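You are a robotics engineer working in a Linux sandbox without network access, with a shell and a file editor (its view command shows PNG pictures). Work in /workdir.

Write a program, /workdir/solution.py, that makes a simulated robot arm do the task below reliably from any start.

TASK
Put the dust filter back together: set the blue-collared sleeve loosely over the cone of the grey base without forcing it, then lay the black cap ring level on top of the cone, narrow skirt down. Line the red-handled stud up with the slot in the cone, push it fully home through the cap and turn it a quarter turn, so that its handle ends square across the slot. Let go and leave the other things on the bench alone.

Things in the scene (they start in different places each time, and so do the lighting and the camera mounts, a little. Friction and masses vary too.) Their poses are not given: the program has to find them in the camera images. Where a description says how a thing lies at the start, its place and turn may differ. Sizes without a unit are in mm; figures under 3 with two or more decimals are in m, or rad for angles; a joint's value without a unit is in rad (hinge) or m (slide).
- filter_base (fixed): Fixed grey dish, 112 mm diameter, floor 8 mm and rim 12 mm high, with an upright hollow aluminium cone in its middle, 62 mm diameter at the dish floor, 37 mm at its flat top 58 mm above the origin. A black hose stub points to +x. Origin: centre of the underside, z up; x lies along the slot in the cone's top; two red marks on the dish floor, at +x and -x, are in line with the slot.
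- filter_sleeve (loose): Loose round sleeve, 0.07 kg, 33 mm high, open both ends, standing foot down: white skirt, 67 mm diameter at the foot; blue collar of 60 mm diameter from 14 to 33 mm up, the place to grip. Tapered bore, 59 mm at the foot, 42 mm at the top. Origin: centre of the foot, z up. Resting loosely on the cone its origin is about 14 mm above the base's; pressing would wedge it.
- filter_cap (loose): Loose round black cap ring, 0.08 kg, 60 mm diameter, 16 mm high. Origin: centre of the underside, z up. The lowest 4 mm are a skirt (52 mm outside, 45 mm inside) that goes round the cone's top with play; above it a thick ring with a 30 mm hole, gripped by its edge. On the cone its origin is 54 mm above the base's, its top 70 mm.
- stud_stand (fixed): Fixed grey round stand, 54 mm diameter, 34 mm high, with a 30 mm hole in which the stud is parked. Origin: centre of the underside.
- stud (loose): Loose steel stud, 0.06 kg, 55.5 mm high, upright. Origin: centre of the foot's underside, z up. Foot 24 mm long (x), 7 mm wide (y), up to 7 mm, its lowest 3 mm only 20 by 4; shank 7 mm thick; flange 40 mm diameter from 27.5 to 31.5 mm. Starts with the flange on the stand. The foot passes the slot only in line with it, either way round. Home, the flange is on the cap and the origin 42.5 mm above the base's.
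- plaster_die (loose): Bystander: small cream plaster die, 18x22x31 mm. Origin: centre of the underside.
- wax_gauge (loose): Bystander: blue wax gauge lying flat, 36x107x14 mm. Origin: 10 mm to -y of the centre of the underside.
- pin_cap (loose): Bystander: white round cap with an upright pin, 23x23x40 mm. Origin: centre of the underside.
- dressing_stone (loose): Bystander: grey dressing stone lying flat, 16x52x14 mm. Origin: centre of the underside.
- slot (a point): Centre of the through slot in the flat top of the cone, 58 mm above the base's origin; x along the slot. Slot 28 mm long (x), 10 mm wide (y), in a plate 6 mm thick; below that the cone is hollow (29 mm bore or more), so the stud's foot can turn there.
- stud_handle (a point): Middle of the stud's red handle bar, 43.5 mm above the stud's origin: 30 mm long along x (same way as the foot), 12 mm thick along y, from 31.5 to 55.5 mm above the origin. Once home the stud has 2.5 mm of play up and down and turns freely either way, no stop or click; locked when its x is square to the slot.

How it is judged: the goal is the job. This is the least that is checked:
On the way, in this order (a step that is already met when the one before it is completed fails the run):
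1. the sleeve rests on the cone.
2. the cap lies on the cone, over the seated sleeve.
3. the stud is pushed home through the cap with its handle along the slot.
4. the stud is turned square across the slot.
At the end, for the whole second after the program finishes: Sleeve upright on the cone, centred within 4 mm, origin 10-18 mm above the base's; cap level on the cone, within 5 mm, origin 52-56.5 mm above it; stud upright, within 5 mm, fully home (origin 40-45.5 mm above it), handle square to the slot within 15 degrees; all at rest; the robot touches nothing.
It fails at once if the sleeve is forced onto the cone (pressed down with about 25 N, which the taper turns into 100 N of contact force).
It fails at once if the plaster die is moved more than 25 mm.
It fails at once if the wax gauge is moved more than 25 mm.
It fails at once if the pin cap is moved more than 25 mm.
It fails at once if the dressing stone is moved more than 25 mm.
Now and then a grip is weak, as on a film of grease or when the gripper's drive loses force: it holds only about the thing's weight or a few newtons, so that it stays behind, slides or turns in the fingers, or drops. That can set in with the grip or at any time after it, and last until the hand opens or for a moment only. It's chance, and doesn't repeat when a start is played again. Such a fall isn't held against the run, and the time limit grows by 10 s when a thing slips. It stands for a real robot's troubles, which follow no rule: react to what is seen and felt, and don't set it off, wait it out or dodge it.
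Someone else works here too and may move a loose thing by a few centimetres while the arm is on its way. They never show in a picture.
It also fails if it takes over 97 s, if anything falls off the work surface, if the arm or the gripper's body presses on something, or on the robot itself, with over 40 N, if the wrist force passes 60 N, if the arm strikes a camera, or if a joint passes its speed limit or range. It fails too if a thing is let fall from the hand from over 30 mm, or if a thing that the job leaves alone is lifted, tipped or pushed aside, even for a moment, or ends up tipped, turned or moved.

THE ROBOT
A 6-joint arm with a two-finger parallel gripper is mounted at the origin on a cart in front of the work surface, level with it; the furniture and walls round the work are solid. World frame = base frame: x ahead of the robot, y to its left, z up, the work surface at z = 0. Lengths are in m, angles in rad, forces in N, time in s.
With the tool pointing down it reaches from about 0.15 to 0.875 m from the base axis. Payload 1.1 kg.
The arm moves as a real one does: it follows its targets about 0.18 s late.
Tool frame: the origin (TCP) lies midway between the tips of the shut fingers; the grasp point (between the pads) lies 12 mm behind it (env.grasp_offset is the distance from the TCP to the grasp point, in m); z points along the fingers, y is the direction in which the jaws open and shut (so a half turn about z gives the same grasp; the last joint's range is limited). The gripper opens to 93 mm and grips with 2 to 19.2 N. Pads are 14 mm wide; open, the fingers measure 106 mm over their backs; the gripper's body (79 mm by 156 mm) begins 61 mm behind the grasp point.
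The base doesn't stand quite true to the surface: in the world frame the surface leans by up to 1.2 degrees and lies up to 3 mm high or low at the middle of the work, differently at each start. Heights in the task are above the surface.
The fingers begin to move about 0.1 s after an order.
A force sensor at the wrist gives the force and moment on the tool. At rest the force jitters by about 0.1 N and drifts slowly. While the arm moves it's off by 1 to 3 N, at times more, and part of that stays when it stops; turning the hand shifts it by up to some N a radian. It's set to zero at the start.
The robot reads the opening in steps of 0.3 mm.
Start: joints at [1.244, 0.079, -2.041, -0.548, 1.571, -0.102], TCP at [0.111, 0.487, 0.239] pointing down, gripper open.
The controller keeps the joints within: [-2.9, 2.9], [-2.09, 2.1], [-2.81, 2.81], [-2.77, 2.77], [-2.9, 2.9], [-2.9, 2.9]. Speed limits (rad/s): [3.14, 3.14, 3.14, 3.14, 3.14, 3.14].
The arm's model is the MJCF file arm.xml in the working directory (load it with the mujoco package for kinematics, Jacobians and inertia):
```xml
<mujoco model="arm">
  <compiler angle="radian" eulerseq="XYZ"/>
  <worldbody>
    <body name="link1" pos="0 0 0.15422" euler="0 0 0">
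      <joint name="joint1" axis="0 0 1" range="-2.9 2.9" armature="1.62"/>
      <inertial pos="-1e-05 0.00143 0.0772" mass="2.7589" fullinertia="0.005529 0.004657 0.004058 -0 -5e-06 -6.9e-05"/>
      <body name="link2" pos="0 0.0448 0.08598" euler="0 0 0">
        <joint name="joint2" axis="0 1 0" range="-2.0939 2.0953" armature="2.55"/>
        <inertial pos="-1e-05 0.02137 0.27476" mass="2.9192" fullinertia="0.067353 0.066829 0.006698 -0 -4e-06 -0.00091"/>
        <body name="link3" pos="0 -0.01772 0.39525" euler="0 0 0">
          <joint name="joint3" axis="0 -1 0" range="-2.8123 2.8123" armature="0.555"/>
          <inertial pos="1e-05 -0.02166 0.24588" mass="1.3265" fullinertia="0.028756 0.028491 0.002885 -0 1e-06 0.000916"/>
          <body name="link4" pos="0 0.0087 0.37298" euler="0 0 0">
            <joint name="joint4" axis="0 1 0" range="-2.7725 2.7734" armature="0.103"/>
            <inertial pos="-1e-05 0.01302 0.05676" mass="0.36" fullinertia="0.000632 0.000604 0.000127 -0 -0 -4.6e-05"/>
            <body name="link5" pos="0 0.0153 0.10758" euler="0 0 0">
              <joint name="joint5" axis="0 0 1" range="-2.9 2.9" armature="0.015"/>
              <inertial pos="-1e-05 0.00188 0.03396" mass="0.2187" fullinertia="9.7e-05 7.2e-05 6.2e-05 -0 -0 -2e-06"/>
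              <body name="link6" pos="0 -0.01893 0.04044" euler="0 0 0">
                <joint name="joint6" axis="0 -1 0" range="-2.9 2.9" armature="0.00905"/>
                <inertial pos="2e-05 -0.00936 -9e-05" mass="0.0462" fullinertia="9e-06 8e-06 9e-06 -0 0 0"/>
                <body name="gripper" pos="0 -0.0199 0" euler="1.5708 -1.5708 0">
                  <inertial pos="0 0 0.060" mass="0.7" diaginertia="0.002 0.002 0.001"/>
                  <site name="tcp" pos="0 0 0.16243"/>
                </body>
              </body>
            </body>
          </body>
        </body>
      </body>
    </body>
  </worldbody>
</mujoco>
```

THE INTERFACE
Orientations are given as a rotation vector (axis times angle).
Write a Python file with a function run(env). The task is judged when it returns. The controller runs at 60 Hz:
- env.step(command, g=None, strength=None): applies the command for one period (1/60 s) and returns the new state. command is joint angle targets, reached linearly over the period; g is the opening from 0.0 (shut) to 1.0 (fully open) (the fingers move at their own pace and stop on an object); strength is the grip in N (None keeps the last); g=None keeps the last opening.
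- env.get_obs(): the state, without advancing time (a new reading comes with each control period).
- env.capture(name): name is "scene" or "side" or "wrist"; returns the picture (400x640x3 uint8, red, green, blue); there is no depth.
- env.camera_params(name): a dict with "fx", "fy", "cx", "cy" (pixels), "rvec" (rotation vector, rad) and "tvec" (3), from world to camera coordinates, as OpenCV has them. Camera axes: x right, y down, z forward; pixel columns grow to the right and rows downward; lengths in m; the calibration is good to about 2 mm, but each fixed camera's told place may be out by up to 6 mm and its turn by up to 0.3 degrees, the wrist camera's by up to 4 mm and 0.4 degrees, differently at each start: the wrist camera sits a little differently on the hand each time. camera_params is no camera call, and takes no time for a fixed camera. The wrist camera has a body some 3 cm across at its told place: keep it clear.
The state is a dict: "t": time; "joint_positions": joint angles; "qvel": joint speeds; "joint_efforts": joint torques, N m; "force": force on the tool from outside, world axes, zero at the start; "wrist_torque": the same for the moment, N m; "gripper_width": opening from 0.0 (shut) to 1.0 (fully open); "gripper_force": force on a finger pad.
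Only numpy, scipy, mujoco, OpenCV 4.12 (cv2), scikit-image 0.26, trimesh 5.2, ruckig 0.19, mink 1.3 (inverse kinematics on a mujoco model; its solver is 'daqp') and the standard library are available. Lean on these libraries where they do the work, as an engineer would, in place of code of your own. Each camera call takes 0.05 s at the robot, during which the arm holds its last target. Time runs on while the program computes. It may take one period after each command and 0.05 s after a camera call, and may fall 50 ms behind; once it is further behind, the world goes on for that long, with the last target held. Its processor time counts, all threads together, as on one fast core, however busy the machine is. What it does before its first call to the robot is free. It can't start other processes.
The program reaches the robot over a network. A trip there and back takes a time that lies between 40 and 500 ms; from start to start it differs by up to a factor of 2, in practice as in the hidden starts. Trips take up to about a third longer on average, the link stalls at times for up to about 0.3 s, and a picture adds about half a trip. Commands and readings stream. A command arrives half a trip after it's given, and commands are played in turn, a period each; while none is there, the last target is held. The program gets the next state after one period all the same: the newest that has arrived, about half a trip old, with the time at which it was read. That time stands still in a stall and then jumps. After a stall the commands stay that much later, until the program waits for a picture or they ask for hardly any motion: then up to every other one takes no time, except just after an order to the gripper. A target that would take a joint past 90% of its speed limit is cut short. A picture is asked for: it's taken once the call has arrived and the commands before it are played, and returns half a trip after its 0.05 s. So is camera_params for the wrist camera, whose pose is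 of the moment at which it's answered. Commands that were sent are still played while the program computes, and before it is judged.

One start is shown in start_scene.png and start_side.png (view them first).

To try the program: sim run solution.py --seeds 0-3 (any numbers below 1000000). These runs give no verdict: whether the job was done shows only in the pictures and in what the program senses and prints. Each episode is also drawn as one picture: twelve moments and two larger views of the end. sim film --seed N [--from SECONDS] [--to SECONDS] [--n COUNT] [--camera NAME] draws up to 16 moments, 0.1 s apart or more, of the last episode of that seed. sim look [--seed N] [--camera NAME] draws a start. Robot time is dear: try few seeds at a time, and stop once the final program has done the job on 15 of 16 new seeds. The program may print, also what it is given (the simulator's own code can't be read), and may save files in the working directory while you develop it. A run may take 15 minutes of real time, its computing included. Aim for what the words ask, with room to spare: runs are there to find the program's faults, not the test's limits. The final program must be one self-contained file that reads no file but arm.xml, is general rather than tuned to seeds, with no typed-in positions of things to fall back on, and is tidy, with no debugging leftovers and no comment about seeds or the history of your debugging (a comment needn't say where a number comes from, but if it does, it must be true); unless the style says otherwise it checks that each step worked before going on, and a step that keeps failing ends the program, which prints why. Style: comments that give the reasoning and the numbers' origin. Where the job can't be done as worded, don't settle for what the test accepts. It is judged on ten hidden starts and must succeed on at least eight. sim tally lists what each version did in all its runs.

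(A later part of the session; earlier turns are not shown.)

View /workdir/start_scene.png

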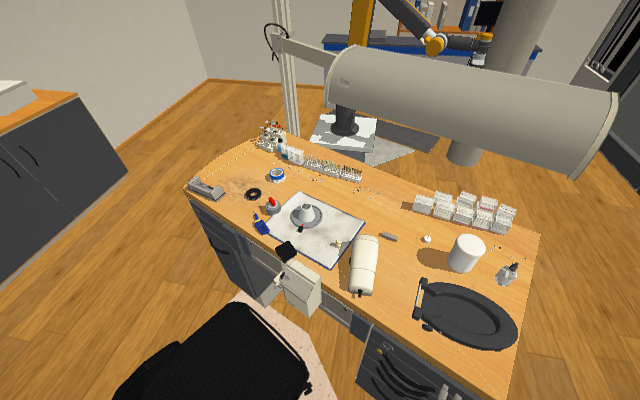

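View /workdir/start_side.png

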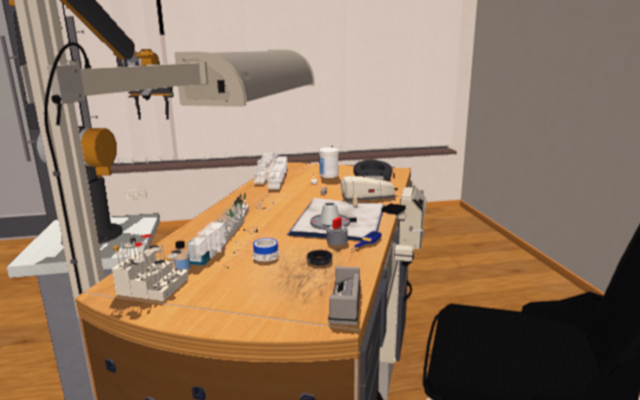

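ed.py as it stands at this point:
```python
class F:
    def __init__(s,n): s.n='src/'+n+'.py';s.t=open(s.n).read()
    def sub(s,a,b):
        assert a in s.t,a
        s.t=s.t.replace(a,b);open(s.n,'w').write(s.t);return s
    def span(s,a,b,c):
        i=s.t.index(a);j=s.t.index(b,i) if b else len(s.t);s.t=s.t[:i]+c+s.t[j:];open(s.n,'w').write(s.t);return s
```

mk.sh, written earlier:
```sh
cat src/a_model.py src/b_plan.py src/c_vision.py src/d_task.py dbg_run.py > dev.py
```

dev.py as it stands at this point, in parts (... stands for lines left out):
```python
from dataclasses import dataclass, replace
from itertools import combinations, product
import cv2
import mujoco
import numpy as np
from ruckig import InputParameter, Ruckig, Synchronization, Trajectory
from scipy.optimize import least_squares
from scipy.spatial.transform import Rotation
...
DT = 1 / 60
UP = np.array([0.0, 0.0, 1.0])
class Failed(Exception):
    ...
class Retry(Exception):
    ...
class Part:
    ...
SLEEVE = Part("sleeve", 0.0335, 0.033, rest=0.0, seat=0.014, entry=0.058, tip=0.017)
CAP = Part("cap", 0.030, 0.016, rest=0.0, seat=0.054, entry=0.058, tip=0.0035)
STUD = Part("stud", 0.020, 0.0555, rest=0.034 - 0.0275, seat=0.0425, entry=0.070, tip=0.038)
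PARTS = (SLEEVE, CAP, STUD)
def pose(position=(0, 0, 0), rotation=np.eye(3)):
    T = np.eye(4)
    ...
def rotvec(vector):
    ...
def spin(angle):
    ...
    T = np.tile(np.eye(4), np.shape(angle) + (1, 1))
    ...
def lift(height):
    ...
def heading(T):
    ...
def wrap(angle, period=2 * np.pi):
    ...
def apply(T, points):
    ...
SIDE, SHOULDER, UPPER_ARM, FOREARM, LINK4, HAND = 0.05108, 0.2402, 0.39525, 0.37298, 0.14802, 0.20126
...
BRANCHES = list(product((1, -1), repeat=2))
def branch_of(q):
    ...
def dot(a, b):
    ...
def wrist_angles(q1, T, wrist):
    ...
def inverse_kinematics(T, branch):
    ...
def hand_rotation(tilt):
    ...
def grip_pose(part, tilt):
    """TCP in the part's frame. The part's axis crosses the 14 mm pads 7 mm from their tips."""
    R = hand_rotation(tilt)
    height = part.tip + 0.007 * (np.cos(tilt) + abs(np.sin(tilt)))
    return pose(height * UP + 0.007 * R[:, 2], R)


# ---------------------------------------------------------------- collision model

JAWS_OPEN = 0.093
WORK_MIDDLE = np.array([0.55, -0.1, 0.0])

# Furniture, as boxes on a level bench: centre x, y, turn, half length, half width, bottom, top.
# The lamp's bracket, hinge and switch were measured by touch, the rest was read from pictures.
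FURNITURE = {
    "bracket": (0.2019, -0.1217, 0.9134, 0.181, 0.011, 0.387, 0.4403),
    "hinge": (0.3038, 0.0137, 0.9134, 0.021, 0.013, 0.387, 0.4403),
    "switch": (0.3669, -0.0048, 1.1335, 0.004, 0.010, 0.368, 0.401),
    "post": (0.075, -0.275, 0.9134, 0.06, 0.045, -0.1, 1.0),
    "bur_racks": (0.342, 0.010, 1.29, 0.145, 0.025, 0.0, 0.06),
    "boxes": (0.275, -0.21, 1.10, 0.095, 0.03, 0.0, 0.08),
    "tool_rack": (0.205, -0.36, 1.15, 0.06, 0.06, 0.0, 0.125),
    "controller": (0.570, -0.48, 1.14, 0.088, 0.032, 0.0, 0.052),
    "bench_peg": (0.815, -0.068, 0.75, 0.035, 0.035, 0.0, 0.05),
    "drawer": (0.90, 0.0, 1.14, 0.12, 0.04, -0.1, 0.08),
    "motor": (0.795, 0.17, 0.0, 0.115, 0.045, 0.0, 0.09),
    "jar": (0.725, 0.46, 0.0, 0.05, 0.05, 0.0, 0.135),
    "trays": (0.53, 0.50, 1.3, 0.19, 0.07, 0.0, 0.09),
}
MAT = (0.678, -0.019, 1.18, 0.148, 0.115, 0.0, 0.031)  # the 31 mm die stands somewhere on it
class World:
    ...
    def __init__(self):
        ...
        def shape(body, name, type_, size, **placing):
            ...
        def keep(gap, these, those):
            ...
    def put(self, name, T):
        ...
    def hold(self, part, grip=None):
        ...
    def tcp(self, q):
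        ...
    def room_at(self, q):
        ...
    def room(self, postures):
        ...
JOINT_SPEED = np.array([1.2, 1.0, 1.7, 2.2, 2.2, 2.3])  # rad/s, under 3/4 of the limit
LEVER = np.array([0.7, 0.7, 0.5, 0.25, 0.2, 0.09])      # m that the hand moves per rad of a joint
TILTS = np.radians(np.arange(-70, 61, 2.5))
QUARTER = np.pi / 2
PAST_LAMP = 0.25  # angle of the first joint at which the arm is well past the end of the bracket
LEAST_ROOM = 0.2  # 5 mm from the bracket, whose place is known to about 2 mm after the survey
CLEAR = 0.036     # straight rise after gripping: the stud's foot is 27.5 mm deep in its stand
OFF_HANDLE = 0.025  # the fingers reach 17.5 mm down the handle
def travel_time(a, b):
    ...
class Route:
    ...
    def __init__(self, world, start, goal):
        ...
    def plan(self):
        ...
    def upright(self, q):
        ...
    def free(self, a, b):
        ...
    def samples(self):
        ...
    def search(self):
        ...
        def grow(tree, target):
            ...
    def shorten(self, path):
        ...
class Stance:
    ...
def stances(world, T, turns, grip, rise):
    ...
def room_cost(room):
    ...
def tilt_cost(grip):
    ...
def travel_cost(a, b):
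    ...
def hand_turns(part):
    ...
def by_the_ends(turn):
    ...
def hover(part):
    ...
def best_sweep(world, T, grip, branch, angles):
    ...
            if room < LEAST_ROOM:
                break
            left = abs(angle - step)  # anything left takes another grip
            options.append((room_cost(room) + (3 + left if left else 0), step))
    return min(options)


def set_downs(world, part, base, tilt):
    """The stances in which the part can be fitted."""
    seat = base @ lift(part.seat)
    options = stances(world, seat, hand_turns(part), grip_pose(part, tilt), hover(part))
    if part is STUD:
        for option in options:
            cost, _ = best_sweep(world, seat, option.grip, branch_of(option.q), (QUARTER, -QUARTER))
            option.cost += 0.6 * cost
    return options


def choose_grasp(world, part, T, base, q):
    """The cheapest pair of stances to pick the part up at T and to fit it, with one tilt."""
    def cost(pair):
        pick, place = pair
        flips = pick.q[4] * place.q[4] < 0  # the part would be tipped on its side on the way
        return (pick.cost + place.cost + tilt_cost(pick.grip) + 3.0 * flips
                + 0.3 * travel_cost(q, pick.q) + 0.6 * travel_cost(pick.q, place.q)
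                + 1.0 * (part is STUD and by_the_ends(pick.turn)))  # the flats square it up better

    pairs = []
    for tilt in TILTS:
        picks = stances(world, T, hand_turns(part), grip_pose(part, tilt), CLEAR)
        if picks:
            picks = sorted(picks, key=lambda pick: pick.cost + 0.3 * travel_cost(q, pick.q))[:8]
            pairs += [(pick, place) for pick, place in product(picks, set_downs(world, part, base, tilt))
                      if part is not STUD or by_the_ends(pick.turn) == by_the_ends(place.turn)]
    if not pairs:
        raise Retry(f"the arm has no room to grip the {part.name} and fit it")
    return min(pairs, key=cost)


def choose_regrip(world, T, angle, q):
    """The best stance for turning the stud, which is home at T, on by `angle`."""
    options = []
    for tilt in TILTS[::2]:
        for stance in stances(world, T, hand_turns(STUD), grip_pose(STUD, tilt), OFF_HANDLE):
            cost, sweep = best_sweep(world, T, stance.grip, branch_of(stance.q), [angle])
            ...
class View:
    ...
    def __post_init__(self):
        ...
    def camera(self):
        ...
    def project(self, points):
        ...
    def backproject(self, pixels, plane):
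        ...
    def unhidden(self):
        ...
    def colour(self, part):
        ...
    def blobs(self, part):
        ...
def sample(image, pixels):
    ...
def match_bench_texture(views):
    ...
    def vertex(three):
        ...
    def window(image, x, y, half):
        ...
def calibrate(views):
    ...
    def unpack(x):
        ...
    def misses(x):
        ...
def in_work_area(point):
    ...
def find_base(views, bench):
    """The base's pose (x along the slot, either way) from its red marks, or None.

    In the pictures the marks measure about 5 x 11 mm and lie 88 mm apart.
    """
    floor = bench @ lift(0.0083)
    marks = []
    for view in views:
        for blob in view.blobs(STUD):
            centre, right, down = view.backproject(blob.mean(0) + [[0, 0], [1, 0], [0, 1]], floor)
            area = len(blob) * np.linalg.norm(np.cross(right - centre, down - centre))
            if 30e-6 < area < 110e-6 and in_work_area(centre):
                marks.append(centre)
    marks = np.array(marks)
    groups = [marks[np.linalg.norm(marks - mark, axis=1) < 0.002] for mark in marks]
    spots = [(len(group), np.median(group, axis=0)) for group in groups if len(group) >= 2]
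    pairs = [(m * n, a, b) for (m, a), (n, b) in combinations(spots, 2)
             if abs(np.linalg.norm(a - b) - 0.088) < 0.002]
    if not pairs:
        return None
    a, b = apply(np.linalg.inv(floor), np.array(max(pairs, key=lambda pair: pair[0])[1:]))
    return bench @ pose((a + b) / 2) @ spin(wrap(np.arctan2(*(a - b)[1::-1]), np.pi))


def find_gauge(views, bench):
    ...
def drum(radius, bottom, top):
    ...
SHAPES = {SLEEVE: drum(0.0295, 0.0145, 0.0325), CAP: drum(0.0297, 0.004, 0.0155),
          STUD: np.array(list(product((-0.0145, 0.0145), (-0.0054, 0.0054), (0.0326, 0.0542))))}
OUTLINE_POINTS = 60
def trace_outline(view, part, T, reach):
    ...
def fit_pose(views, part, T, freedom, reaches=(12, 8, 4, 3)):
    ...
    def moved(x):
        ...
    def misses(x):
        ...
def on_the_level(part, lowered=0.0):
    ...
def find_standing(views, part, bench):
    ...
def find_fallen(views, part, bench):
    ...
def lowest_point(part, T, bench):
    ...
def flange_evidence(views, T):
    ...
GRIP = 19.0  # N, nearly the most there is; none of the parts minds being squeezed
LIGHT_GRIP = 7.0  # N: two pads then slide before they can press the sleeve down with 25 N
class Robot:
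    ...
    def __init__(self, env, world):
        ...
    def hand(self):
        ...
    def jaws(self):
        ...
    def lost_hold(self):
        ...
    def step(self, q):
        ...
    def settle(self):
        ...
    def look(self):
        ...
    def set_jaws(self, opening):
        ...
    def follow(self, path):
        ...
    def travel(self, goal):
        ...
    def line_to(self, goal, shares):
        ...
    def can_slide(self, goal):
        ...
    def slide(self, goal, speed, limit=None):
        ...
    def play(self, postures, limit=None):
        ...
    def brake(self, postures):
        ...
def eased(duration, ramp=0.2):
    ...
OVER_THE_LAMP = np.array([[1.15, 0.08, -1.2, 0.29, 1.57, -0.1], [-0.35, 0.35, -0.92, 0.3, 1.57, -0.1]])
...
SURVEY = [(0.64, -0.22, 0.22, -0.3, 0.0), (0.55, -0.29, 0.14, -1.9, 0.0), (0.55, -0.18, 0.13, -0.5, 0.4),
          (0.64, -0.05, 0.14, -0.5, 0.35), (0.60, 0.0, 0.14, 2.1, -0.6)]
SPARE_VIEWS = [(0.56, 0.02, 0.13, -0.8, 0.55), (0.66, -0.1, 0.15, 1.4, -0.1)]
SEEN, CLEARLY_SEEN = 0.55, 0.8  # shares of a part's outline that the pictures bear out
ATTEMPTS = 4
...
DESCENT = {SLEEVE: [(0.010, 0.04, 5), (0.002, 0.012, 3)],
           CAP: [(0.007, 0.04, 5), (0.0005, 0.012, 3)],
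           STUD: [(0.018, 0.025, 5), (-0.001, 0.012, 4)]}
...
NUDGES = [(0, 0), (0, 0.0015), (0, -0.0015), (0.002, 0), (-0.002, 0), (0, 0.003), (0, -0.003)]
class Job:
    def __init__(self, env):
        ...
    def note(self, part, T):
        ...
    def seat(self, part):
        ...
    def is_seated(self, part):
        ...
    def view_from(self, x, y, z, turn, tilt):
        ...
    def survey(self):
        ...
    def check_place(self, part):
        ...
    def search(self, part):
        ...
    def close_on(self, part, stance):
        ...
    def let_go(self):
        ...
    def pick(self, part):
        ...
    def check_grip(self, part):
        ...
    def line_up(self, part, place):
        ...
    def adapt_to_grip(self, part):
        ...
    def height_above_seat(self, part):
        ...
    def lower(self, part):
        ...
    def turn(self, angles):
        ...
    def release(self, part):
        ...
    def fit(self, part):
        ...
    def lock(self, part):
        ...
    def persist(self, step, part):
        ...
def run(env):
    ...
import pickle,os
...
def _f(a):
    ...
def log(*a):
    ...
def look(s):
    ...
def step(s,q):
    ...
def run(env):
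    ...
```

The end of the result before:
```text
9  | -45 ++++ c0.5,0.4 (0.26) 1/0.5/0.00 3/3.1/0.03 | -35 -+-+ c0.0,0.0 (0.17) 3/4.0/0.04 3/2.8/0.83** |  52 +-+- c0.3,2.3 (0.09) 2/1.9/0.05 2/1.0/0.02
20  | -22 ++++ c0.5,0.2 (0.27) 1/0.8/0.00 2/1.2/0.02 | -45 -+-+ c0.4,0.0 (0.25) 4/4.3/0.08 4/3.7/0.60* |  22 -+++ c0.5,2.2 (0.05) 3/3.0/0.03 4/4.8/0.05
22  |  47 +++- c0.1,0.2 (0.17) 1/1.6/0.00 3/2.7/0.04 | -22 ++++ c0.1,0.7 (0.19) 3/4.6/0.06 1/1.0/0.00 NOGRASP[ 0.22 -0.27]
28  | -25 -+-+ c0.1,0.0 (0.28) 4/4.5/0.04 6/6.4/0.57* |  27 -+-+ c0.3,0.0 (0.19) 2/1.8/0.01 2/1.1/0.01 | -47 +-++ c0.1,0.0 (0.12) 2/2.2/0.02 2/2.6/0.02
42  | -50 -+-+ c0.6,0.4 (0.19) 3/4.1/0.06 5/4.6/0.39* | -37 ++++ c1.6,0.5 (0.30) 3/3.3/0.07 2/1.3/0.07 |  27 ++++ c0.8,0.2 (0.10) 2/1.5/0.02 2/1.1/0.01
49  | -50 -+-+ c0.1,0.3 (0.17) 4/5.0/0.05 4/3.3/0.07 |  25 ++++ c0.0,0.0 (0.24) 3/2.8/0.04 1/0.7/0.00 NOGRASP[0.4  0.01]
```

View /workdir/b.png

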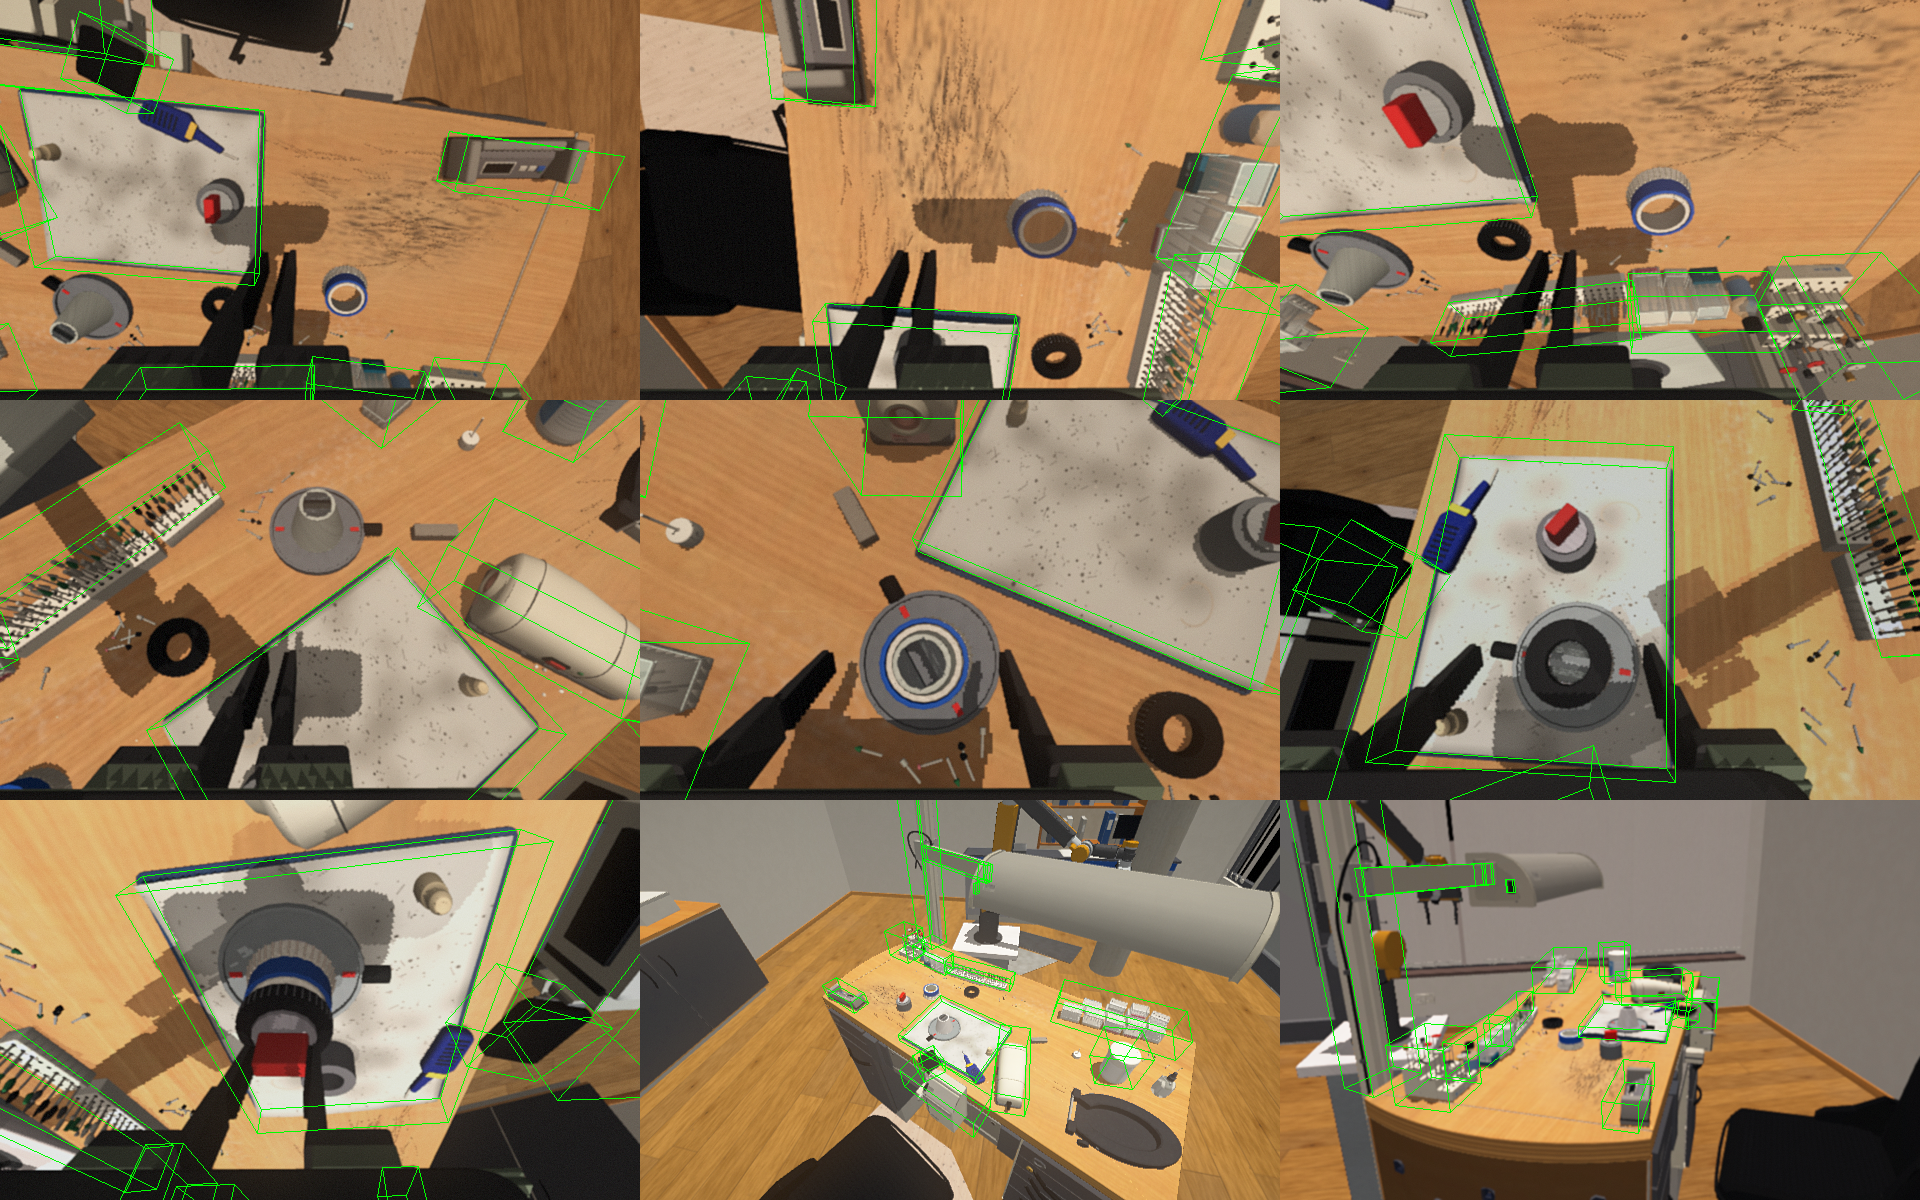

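```bash
cd /workdir; python - <<'E'
from ed import F
F('a_model').sub('(0.342, 0.010, 1.29, 0.145, 0.025','(0.350, 0.010, 1.32, 0.145, 0.022')
f=F('b_plan')
f.sub('def set_downs(world, part, base, tilt)','def set_downs(world, part, base, grip)').sub('seat, hand_turns(part), grip_pose(part, tilt),','seat, hand_turns(part), grip,')
f.span('    pairs = []','    if not pairs','''    pairs = []
    # A higher grip leaves the arm more room but the part less way to slide, so it is a last resort.
    for raised in 0, min(0.008, part.height - part.tip - 0.009):
        for tilt in TILTS:
            grip = lift(raised) @ grip_pose(part, tilt)
            picks = stances(world, T, hand_turns(part), grip, CLEAR)
            picks.sort(key=lambda pick: pick.cost + 0.3 * travel_cost(q, pick.q))
            places = set_downs(world, part, base, grip) if picks else []
            pairs += [(pick, place) for pick, place in product(picks[:12], places)
                      if part is not STUD or by_the_ends(pick.turn) == by_the_ends(place.turn)]
        if any(max(pick.cost, place.cost) < 4.5 for pick, place in pairs):
            break
''')
E
python feas2.py | grep -E "FAIL|NOG|\*"; sh mk.sh; sim run dev.py --seeds 5-10 | grep -v -E "found|bench|jaws|peaks.*[0-9]}$"
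```

```text
9  | -45 ++++ c0.5,0.4 (0.25) 1/0.5/0.00 3/3.1/0.04 | -35 -+-+ c0.0,0.0 (0.18) 3/4.0/0.04 3/2.8/0.84** |  52 +-+- c0.3,2.3 (0.08) 2/1.9/0.05 2/1.0/0.01
20  | -22 ++++ c0.5,0.2 (0.28) 1/0.8/0.00 2/1.2/0.02 | -45 -+-+ c0.4,0.0 (0.25) 4/4.3/0.08 4/3.7/0.62* |  22 -+++ c0.5,2.2 (0.06) 3/3.0/0.04 4/4.8/0.06
28  | -25 -+-+ c0.1,0.0 (0.23) 4/4.5/0.05 6/6.4/0.57* |  27 -+-+ c0.3,0.0 (0.24) 2/1.8/0.02 2/1.1/0.01 | -47 +-++ c0.1,0.0 (0.10) 2/2.2/0.02 2/2.6/0.02
42  | -50 -+-+ c0.6,0.4 (0.18) 3/4.1/0.05 5/4.6/0.34* | -37 ++++ c1.6,0.5 (0.29) 3/3.3/0.07 2/1.3/0.06 |  27 ++++ c0.8,0.2 (0.10) 2/1.5/0.02 2/1.1/0.01
seed 5: ran (65.03 s, 1.76 s of it while the program computed)
  printed:
    11.6 grasp {turn 120 tilt -32 [-0.6   0.52 -1.92 -0.34  1.82 -2.76] c0.1} {turn 130 tilt -32 [-0.23  0.67 -1.59 -0.31  2.02 -2.33] c0.1}
    14.2 sight cap <[-0.  0.  0.] r[0. 0. 0.]> 0
    14.2 sight sleeve <[ 0.3 -0.5  0. ] r[0. 0. 0.]> 1
    18.6 in hand sleeve <[ 0.  -0.   0.1] r[-0.  0. -0.]> 0.8667
    21.2 lowered 0.002329 [ 0.451 -1.623 -0.028]
    22.9 placed sleeve <[ 0.3 -0.3  0. ] r[-0. -0. -0.]> 0.9833
    22.9 grasp {turn 220 tilt 40 [-0.65  1.33 -0.56  2.65 -2.26 -1.28] c0.0} {turn 190 tilt 40 [-0.1   0.79 -1.3   1.93 -1.6  -0.  ] c0.4}
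    28.1 sight cap <[-0.4 -1.4  0. ] r[0. 0. 0.]> 1
    34.8 in hand cap <[ 0.  -1.3 -0.8] r[0. 0. 0.]> 0.5435
    34.8 in hand2 cap <[-0.7 -0.9  2.1] r[0.  7.1 0. ]> 0.5227
    36.5 lowered 0.0007263 [-0.385 -0.721 -0.969]
    38.1 placed cap <[-0.2 -0.1  0. ] r[-0. -0. -0.]> 1
    38.1 grasp {turn 180 tilt 38 [-0.16  1.84  0.81  1.17  1.39 -0.27] c3.8} {turn 0 tilt 38 [-0.12  0.77 -1.23  0.23  1.67  0.1 ] c2.4}
    41.4 sight stud <[-0.8  0.7 -0. ] r[-0.  -0.   0.4]> 0.9833
    47.8 in hand stud <[-0.  -0.3 -0. ] r[-0.  0.  0.]> 1
    51.4 in hand stud <[-0.  -0.3 -0. ] r[ 0. -0.  0.]> 0.9714
    51.4 lowered -0.0001864 [ 0.715 -0.72   6.317]
    53.8 turned True -1.222
    56.2 placed stud <[ 0.4  0.2 -0. ] r[  0.    0.  110.4]> 1
    56.2 regrip {turn 270 tilt 30 [-0.07  0.72 -1.36  0.01  1.5  -0.16] c0.1} -0.3568
    61.0 turned True -0.3568
    63.2 placed stud <[ 0.4  0.2 -0. ] r[ 0.   0.  90.5]> 0.9667
    Done: the sleeve and the cap are on and the stud is locked.
    closest (0.0050999999999999995, ('camera', 'drawer'), 43.3167)
    d/r244805.pkl
seed 6: ran (62.29 s, 1.49 s of it while the program computed)
  printed:
    14.0 grasp {turn 220 tilt -32 [-0.28  0.69 -1.68 -0.44  1.11  2.24] c0.6} {turn 300 tilt -32 [ 0.23  0.49 -2.2  -1.2   1.02  1.41] c0.0}
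    16.6 sight cap <[-0.3  0.1 -0. ] r[-0.  0. -0.]> 1
    16.6 sight sleeve <[-0.4 -0.1  0. ] r[-0.  0. -0.]> 1
    22.6 in hand sleeve <[-0.1 -0.1  0. ] r[0. 0. 0.]> 0.9773
    25.2 lowered 0.002131 [-0.169 -0.707 -0.017]
    26.9 placed sleeve <[-0.5 -0.5  0. ] r[-0.  0. -0.]> 1
    26.9 grasp {turn 260 tilt -25 [-0.52  1.23 -0.67  2.67 -1.16 -1.95] c0.3} {turn 330 tilt -25 [ 0.15  0.81 -1.33  2.28 -1.26 -2.37] c0.1}
    32.1 sight cap <[-0.3 -1.4  0. ] r[-0.  0. -0.]> 1
    38.6 in hand cap <[-0.1 -0.1  0. ] r[0. 0. 0.]> 0.9778
    40.2 lowered 0.000758 [-0.081 -0.695 -0.137]
    41.9 placed cap <[-0.2 -0.5  0. ] r[-0.  0. -0.]> 0.9833
    41.9 grasp {turn 90 tilt -32 [-0.32  0.7  -1.68 -0.66  2.13 -1.81] c4.2} {turn 270 tilt -32 [ 0.22  0.4  -2.   -0.59  1.05  2.  ] c1.5}
    45.5 sight stud <[-0.  -0.3  0. ] r[-0.   0.   0.2]> 1
    51.9 in hand stud <[-0.3 -0.   0. ] r[ 0.  0. -0.]> 0.9375
    55.4 in hand stud <[-0.3 -0.   0. ] r[ 0.  0. -0.]> 0.9583
    55.4 lowered -0.0006955 [ 0.38  -0.555  5.327]
    58.3 turned True 1.571
    60.6 placed stud <[ 1.  -0.1  0. ] r[ -0.    0.  -89.9]> 1
    Done: the sleeve and the cap are on and the stud is locked.
    closest (0.008, ('upper_arm', 'bracket'), 47.3583)
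    d/r1496023.pkl
seed 7: ran (54.84 s, 1.51 s of it while the program computed)
  printed:
    11.3 grasp {turn 60 tilt 25 [-0.34  0.68 -1.82 -0.84  1.16 -1.37] c1.0} {turn 70 tilt 25 [ 0.12  0.68 -1.54 -0.34  1.29 -0.73] c0.1}
    15.1 sight cap <[-0.1 -0.3  0. ] r[ 0. -0.  0.]> 0.9706
    15.1 sight sleeve <[ 0.1 -0.2 -0. ] r[ 0. -0.  0.]> 1
    19.6 in hand sleeve <[ 0.  0. -0.] r[ 0. -0. -0.]> 1
    22.1 lowered 0.002223 [ 0.273 -0.292 -0.681]
    23.8 placed sleeve <[0.7 0.8 0. ] r[0. 0. 0.]> 0.8
    23.8 grasp {turn 170 tilt 28 [-0.47  0.62 -1.79  1.84 -1.72 -0.25] c0.1} {turn 150 tilt 28 [ 0.15  1.15 -0.68  2.6  -1.19  0.95] c0.0}
    27.2 sight cap <[-1.  -0.6  0. ] r[ 0. -0.  0.]> 0.9667
    32.2 in hand cap <[-0.  -0.  -0.2] r[-0. -0.  0.]> 0.8043
    33.8 lowered 0.0007543 [-0.543  0.069 -0.831]
    35.4 placed cap <[ 0.2 -0.3 -0. ] r[0. 0. 0.]> 0.9667
    35.4 grasp {turn 90 tilt 18 [-0.22  0.7  -1.8  -1.11  1.35 -2.23] c2.8} {turn 90 tilt 18 [ 0.11  0.59 -1.68 -0.57  1.31 -1.11] c2.5}
    39.5 sight stud <[-0.  -0.2  0. ] r[-0.  -0.   1.4]> 0.9
    44.6 in hand stud <[-0.1  0.   0. ] r[-0. -0.  0.]> 0.9767
    48.1 in hand stud <[-0.1 -0.   0.1] r[ 0. -0. -0.]> 0.9535
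    48.1 lowered -0.0004493 [-0.176  0.086  5.656]
    51.0 turned True -1.571
    53.1 placed stud <[1.  0.1 0. ] r[  0.   -0.  -89.2]> 0.95
    Done: the sleeve and the cap are on and the stud is locked.
    closest (0.0089, ('forearm', 'bracket'), 40.575)
    d/r873797.pkl
seed 8: ran (65.87 s, 1.75 s of it while the program computed)
  peaks (forces smoothed over 0.04 s; joint_speed as a share of its limit): {'wrist_N': 10.71, 'joint_speed': 0.74}; upsets: ['filter_sleeve was moved 16 mm at 6.9 s']
  printed:
    11.2 grasp {turn 320 tilt -30 [-0.25  0.64 -1.69  1.91 -1.35 -2.75] c0.2} {turn 270 tilt -30 [ 0.2   1.09 -0.9   2.65 -1.06 -1.74] c0.1}
    15.0 sight cap <[-1.  -1.3  0. ] r[ 0. -0.  0.]> 1
    15.0 sight sleeve <[-0.7 -1.4  0. ] r[ 0. -0.  0.]> 0.9833
    19.9 in hand sleeve <[ 0.1 -0.   0. ] r[ 0.  0. -0.]> 0.9111
    22.7 lowered 0.002138 [-0.208 -0.218 -0.327]
    24.2 placed sleeve <[-0.8 -1.3 -0. ] r[-0.  0.  0.]> 0.9833
    24.2 grasp {turn 230 tilt 32 [-0.81  1.2  -0.88  2.71 -2.13 -1.7 ] c1.0} {turn 130 tilt 32 [ 0.14  0.82 -1.28  2.15 -1.23  0.59] c0.0}
    27.9 sight cap <[0.9 0.6 0. ] r[ 0. -0.  0.]> 1
    34.4 in hand cap <[-0.  0.  0.] r[ 0.  0. -0.]> 0.7826
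    34.4 in hand2 cap <[-0.3  0.1 -0.1] r[ 0.   0.9 -0. ]> 0.8043
    36.0 lowered 0.0007819 [ 0.872  0.256 -0.503]
    37.5 placed cap <[-0.2  0.3  0. ] r[-0.  0.  0.]> 0.9667
    37.5 grasp {turn 270 tilt 42 [-0.36  0.61 -1.73 -0.26  2.14  0.77] c0.0} {turn 90 tilt 42 [ 0.26  0.54 -2.06 -1.1   0.83 -1.68] c0.1}
    40.7 sight stud <[-0.4 -0.7  0. ] r[-0.   0.   1.4]> 0.6667
    46.5 in hand stud <[ 0. -0. -0.] r[-0. -0. -0.]> 0.6889
    46.5 in hand2 stud <[-2.3 -8.8  2.9] r[ 0.1 -0.   0. ]> 0.9545
    48.7 in hand stud <[0. 0. 0.] r[-0. -0.  0.]> 0.9535
    48.7 lowered 0.02919 [ 1.055 -0.149  3.749]
    51.2 in hand stud <[ 0. -0. -0.] r[ 0. -0. -0.]> 0.9535
    51.2 lowered 0.02761 [ 0.619  0.286 -0.386]
    53.4 in hand stud <[0. 0. 0.] r[-0. -0.  0.]> 0.9302
    53.4 lowered 0.02933 [1.596 0.281 3.113]
    55.9 in hand stud <[ 0. -0. -0.] r[ 0.  0. -0.]> 0.9535
    55.9 lowered 0.0275 [0.73  0.41  0.968]
    58.4 in hand stud <[0. 0. 0.] r[ 0.  0. -0.]> 0.9535
    58.4 lowered 0.02924 [ 1.041 -0.231  3.454]
    61.0 in hand stud <[ 0. -0. -0.] r[-0. -0.  0.]> 0.9302
    61.0 lowered 0.02689 [ 0.5    0.296 -0.478]
    63.4 in hand stud <[0. 0. 0.] r[-0.  0.  0.]> 0.9302
    63.4 lowered 0.02896 [ 1.321 -0.043  3.263]
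    Stopped: the stud does not go down onto its seat.
    closest (0.0125, ('upper_arm', 'bracket'), 28.1167)
    d/r790933.pkl
seed 9: ran (64.67 s, 1.72 s of it while the program computed)
  peaks (forces smoothed over 0.04 s; joint_speed as a share of its limit): {'wrist_N': 5.6, 'joint_speed': 0.74}; upsets: ['filter_sleeve was moved 22 mm at 8.5 s']
  printed:
    11.4 grasp {turn 200 tilt 30 [-0.25  0.7  -1.6   1.98 -1.85 -0.53] c0.2} {turn 110 tilt 30 [ 0.09  1.27 -0.44  2.7  -1.14  0.91] c1.0}
    15.4 sight cap <[ 0.  0. -0.] r[-0.  0.  0.]> 0
    15.4 sight sleeve <[-0.6 -1.3 -0. ] r[-0.  0.  0.]> 0.6833
    21.0 in hand sleeve <[ 0.  -0.  -0.1] r[-0.  0.  0.]> 1
    23.5 lowered 0.002417 [-0.401 -0.638 -0.575]
    25.1 placed sleeve <[-0.4 -0.9  0. ] r[ 0.  0. -0.]> 0.7667
    25.1 grasp {turn 40 tilt -42 [-0.8   1.22 -0.83  2.61 -2.3   1.66] c0.2} {turn 280 tilt -42 [ 0.15  1.33 -0.4   2.69 -0.88 -2.04] c0.0}
    28.3 sight cap <[-0.4 -1.5 -0. ] r[-0.  0.  0.]> 1
    36.1 in hand cap <[ 0.2 -0.2  0. ] r[-0.  0. -0.]> 0.9556
    37.8 lowered 0.0007768 [-0.718 -0.013 -1.222]
    39.3 placed cap <[-0.2 -0.5  0. ] r[ 0.  0. -0.]> 0.9
    39.3 grasp {turn 0 tilt 48 [-0.23  1.78  0.67  1.31  1.55 -0.01] c0.0} {turn 0 tilt 48 [ 0.03  1.79  0.81  1.41  1.35 -0.21] c2.4}
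    42.0 sight stud <[ 0.9 -0.6 -0. ] r[-0.  -0.   0.5]> 1
    46.4 in hand stud <[ 0.   0.1 -0. ] r[ 0. -0. -0.]> 0.9167
    49.9 in hand stud <[ 0.   0.1 -0. ] r[-0.  0.  0.]> 0.9167
    49.9 lowered -0.000416 [-1.793  0.031  4.948]
    51.7 turned True -0.6981
    54.0 placed stud <[-0.1  0.  -0. ] r[ -0.    0.  -39.3]> 1
    54.0 regrip {turn 0 tilt 30 [-0.08  0.81 -1.21  0.07  1.7   0.24] c0.7} -0.8853
    60.7 turned True -0.8853
    62.9 placed stud <[-0.2  0.7 -0. ] r[ -0.    0.  -89.4]> 0.9833
    Done: the sleeve and the cap are on and the stud is locked.
    closest (0.008400000000000001, ('motor', 'palm'), 23.75)
    d/r1481402.pkl
seed 10: ran (62.99 s, 1.43 s of it while the program computed)
  printed:
    11.5 grasp {turn 30 tilt 22 [-0.47  0.62 -1.83 -0.64  1.25 -0.96] c0.2} {turn 340 tilt 22 [-0.23  0.68 -1.52 -0.28  1.77  0.5 ] c0.3}
    14.1 sight cap <[-0.  -0.3  0. ] r[-0. -0.  0.]> 1
    14.1 sight sleeve <[ 0.  -0.3  0. ] r[-0. -0.  0.]> 1
    18.9 in hand sleeve <[-0.  0.  0.] r[-0.  0.  0.]> 1
    21.5 lowered 0.002203 [ 0.295 -0.137 -0.816]
    23.1 placed sleeve <[ 0.6 -0.8  0. ] r[ 0.  0. -0.]> 0.7833
    23.1 grasp {turn 320 tilt 42 [-0.44  0.56 -1.87 -0.12  1.75  0.19] c0.8} {turn 290 tilt 42 [-0.37  0.68 -1.72 -0.54  2.28  1.17] c0.3}
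    25.0 sight cap <[-0.2 -0.2 -0. ] r[-0. -0.  0.]> 0.9667
    29.6 in hand cap <[ 0.  -0.  -0.1] r[ 0.  0. -0.]> 0.6222
    29.6 in hand2 cap <[-0.3  0.1 -0.8] r[ 0.   1.8 -0. ]> 0.8667
    32.0 lowered 0.0006882 [ 0.746 -0.267 -0.819]
    33.8 placed cap <[-0.1 -0.1  0. ] r[ 0.  0. -0.]> 0.9833
    33.8 grasp {turn 0 tilt 48 [-0.29  1.59  0.27  1.1   1.57 -0.  ] c0.0} {turn 180 tilt 48 [-0.1   0.74 -1.3   1.89 -1.34  0.23] c3.3}
    37.9 sight stud <[ 0.5 -0.5  0. ] r[0.  0.  0.9]> 0.8333
    44.6 in hand stud <[ 0.   0.4 -0. ] r[-0.  0. -0.]> 0.8571
    48.2 in hand stud <[ 0.   0.4 -0. ] r[ 0.  0. -0.]> 0.9143
    48.2 lowered -0.0003779 [ 0.524 -0.523  6.439]
    49.8 turned True 0.5236
    52.1 placed stud <[ 0.1 -0.2 -0. ] r[  -0.     0.  -149.5]> 0.8833
    52.1 regrip {turn 90 tilt 25 [-0.29  0.61 -1.69 -0.53  1.98  1.13] c0.1} 1.038
    59.1 turned True 1.038
    61.2 placed stud <[-0.4 -0.3  0. ] r[ -0.   -0.  -88.9]> 0.8833
    Done: the sleeve and the cap are on and the stud is locked.
    closest (0.0136, ('forearm', 'bracket'), 27.4167)
    d/r1745439.pkl
seed 5 drawn, picture: /workdir/pics/film_26_5.png
seed 6 drawn, picture: /workdir/pics/film_26_6.png
seed 7 drawn, picture: /workdir/pics/film_26_7.png
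seed 8 drawn, picture: /workdir/pics/film_26_8.png
seed 9 drawn, picture: /workdir/pics/film_26_9.png
seed 10 drawn, picture: /workdir/pics/film_26_10.png
6 run
```

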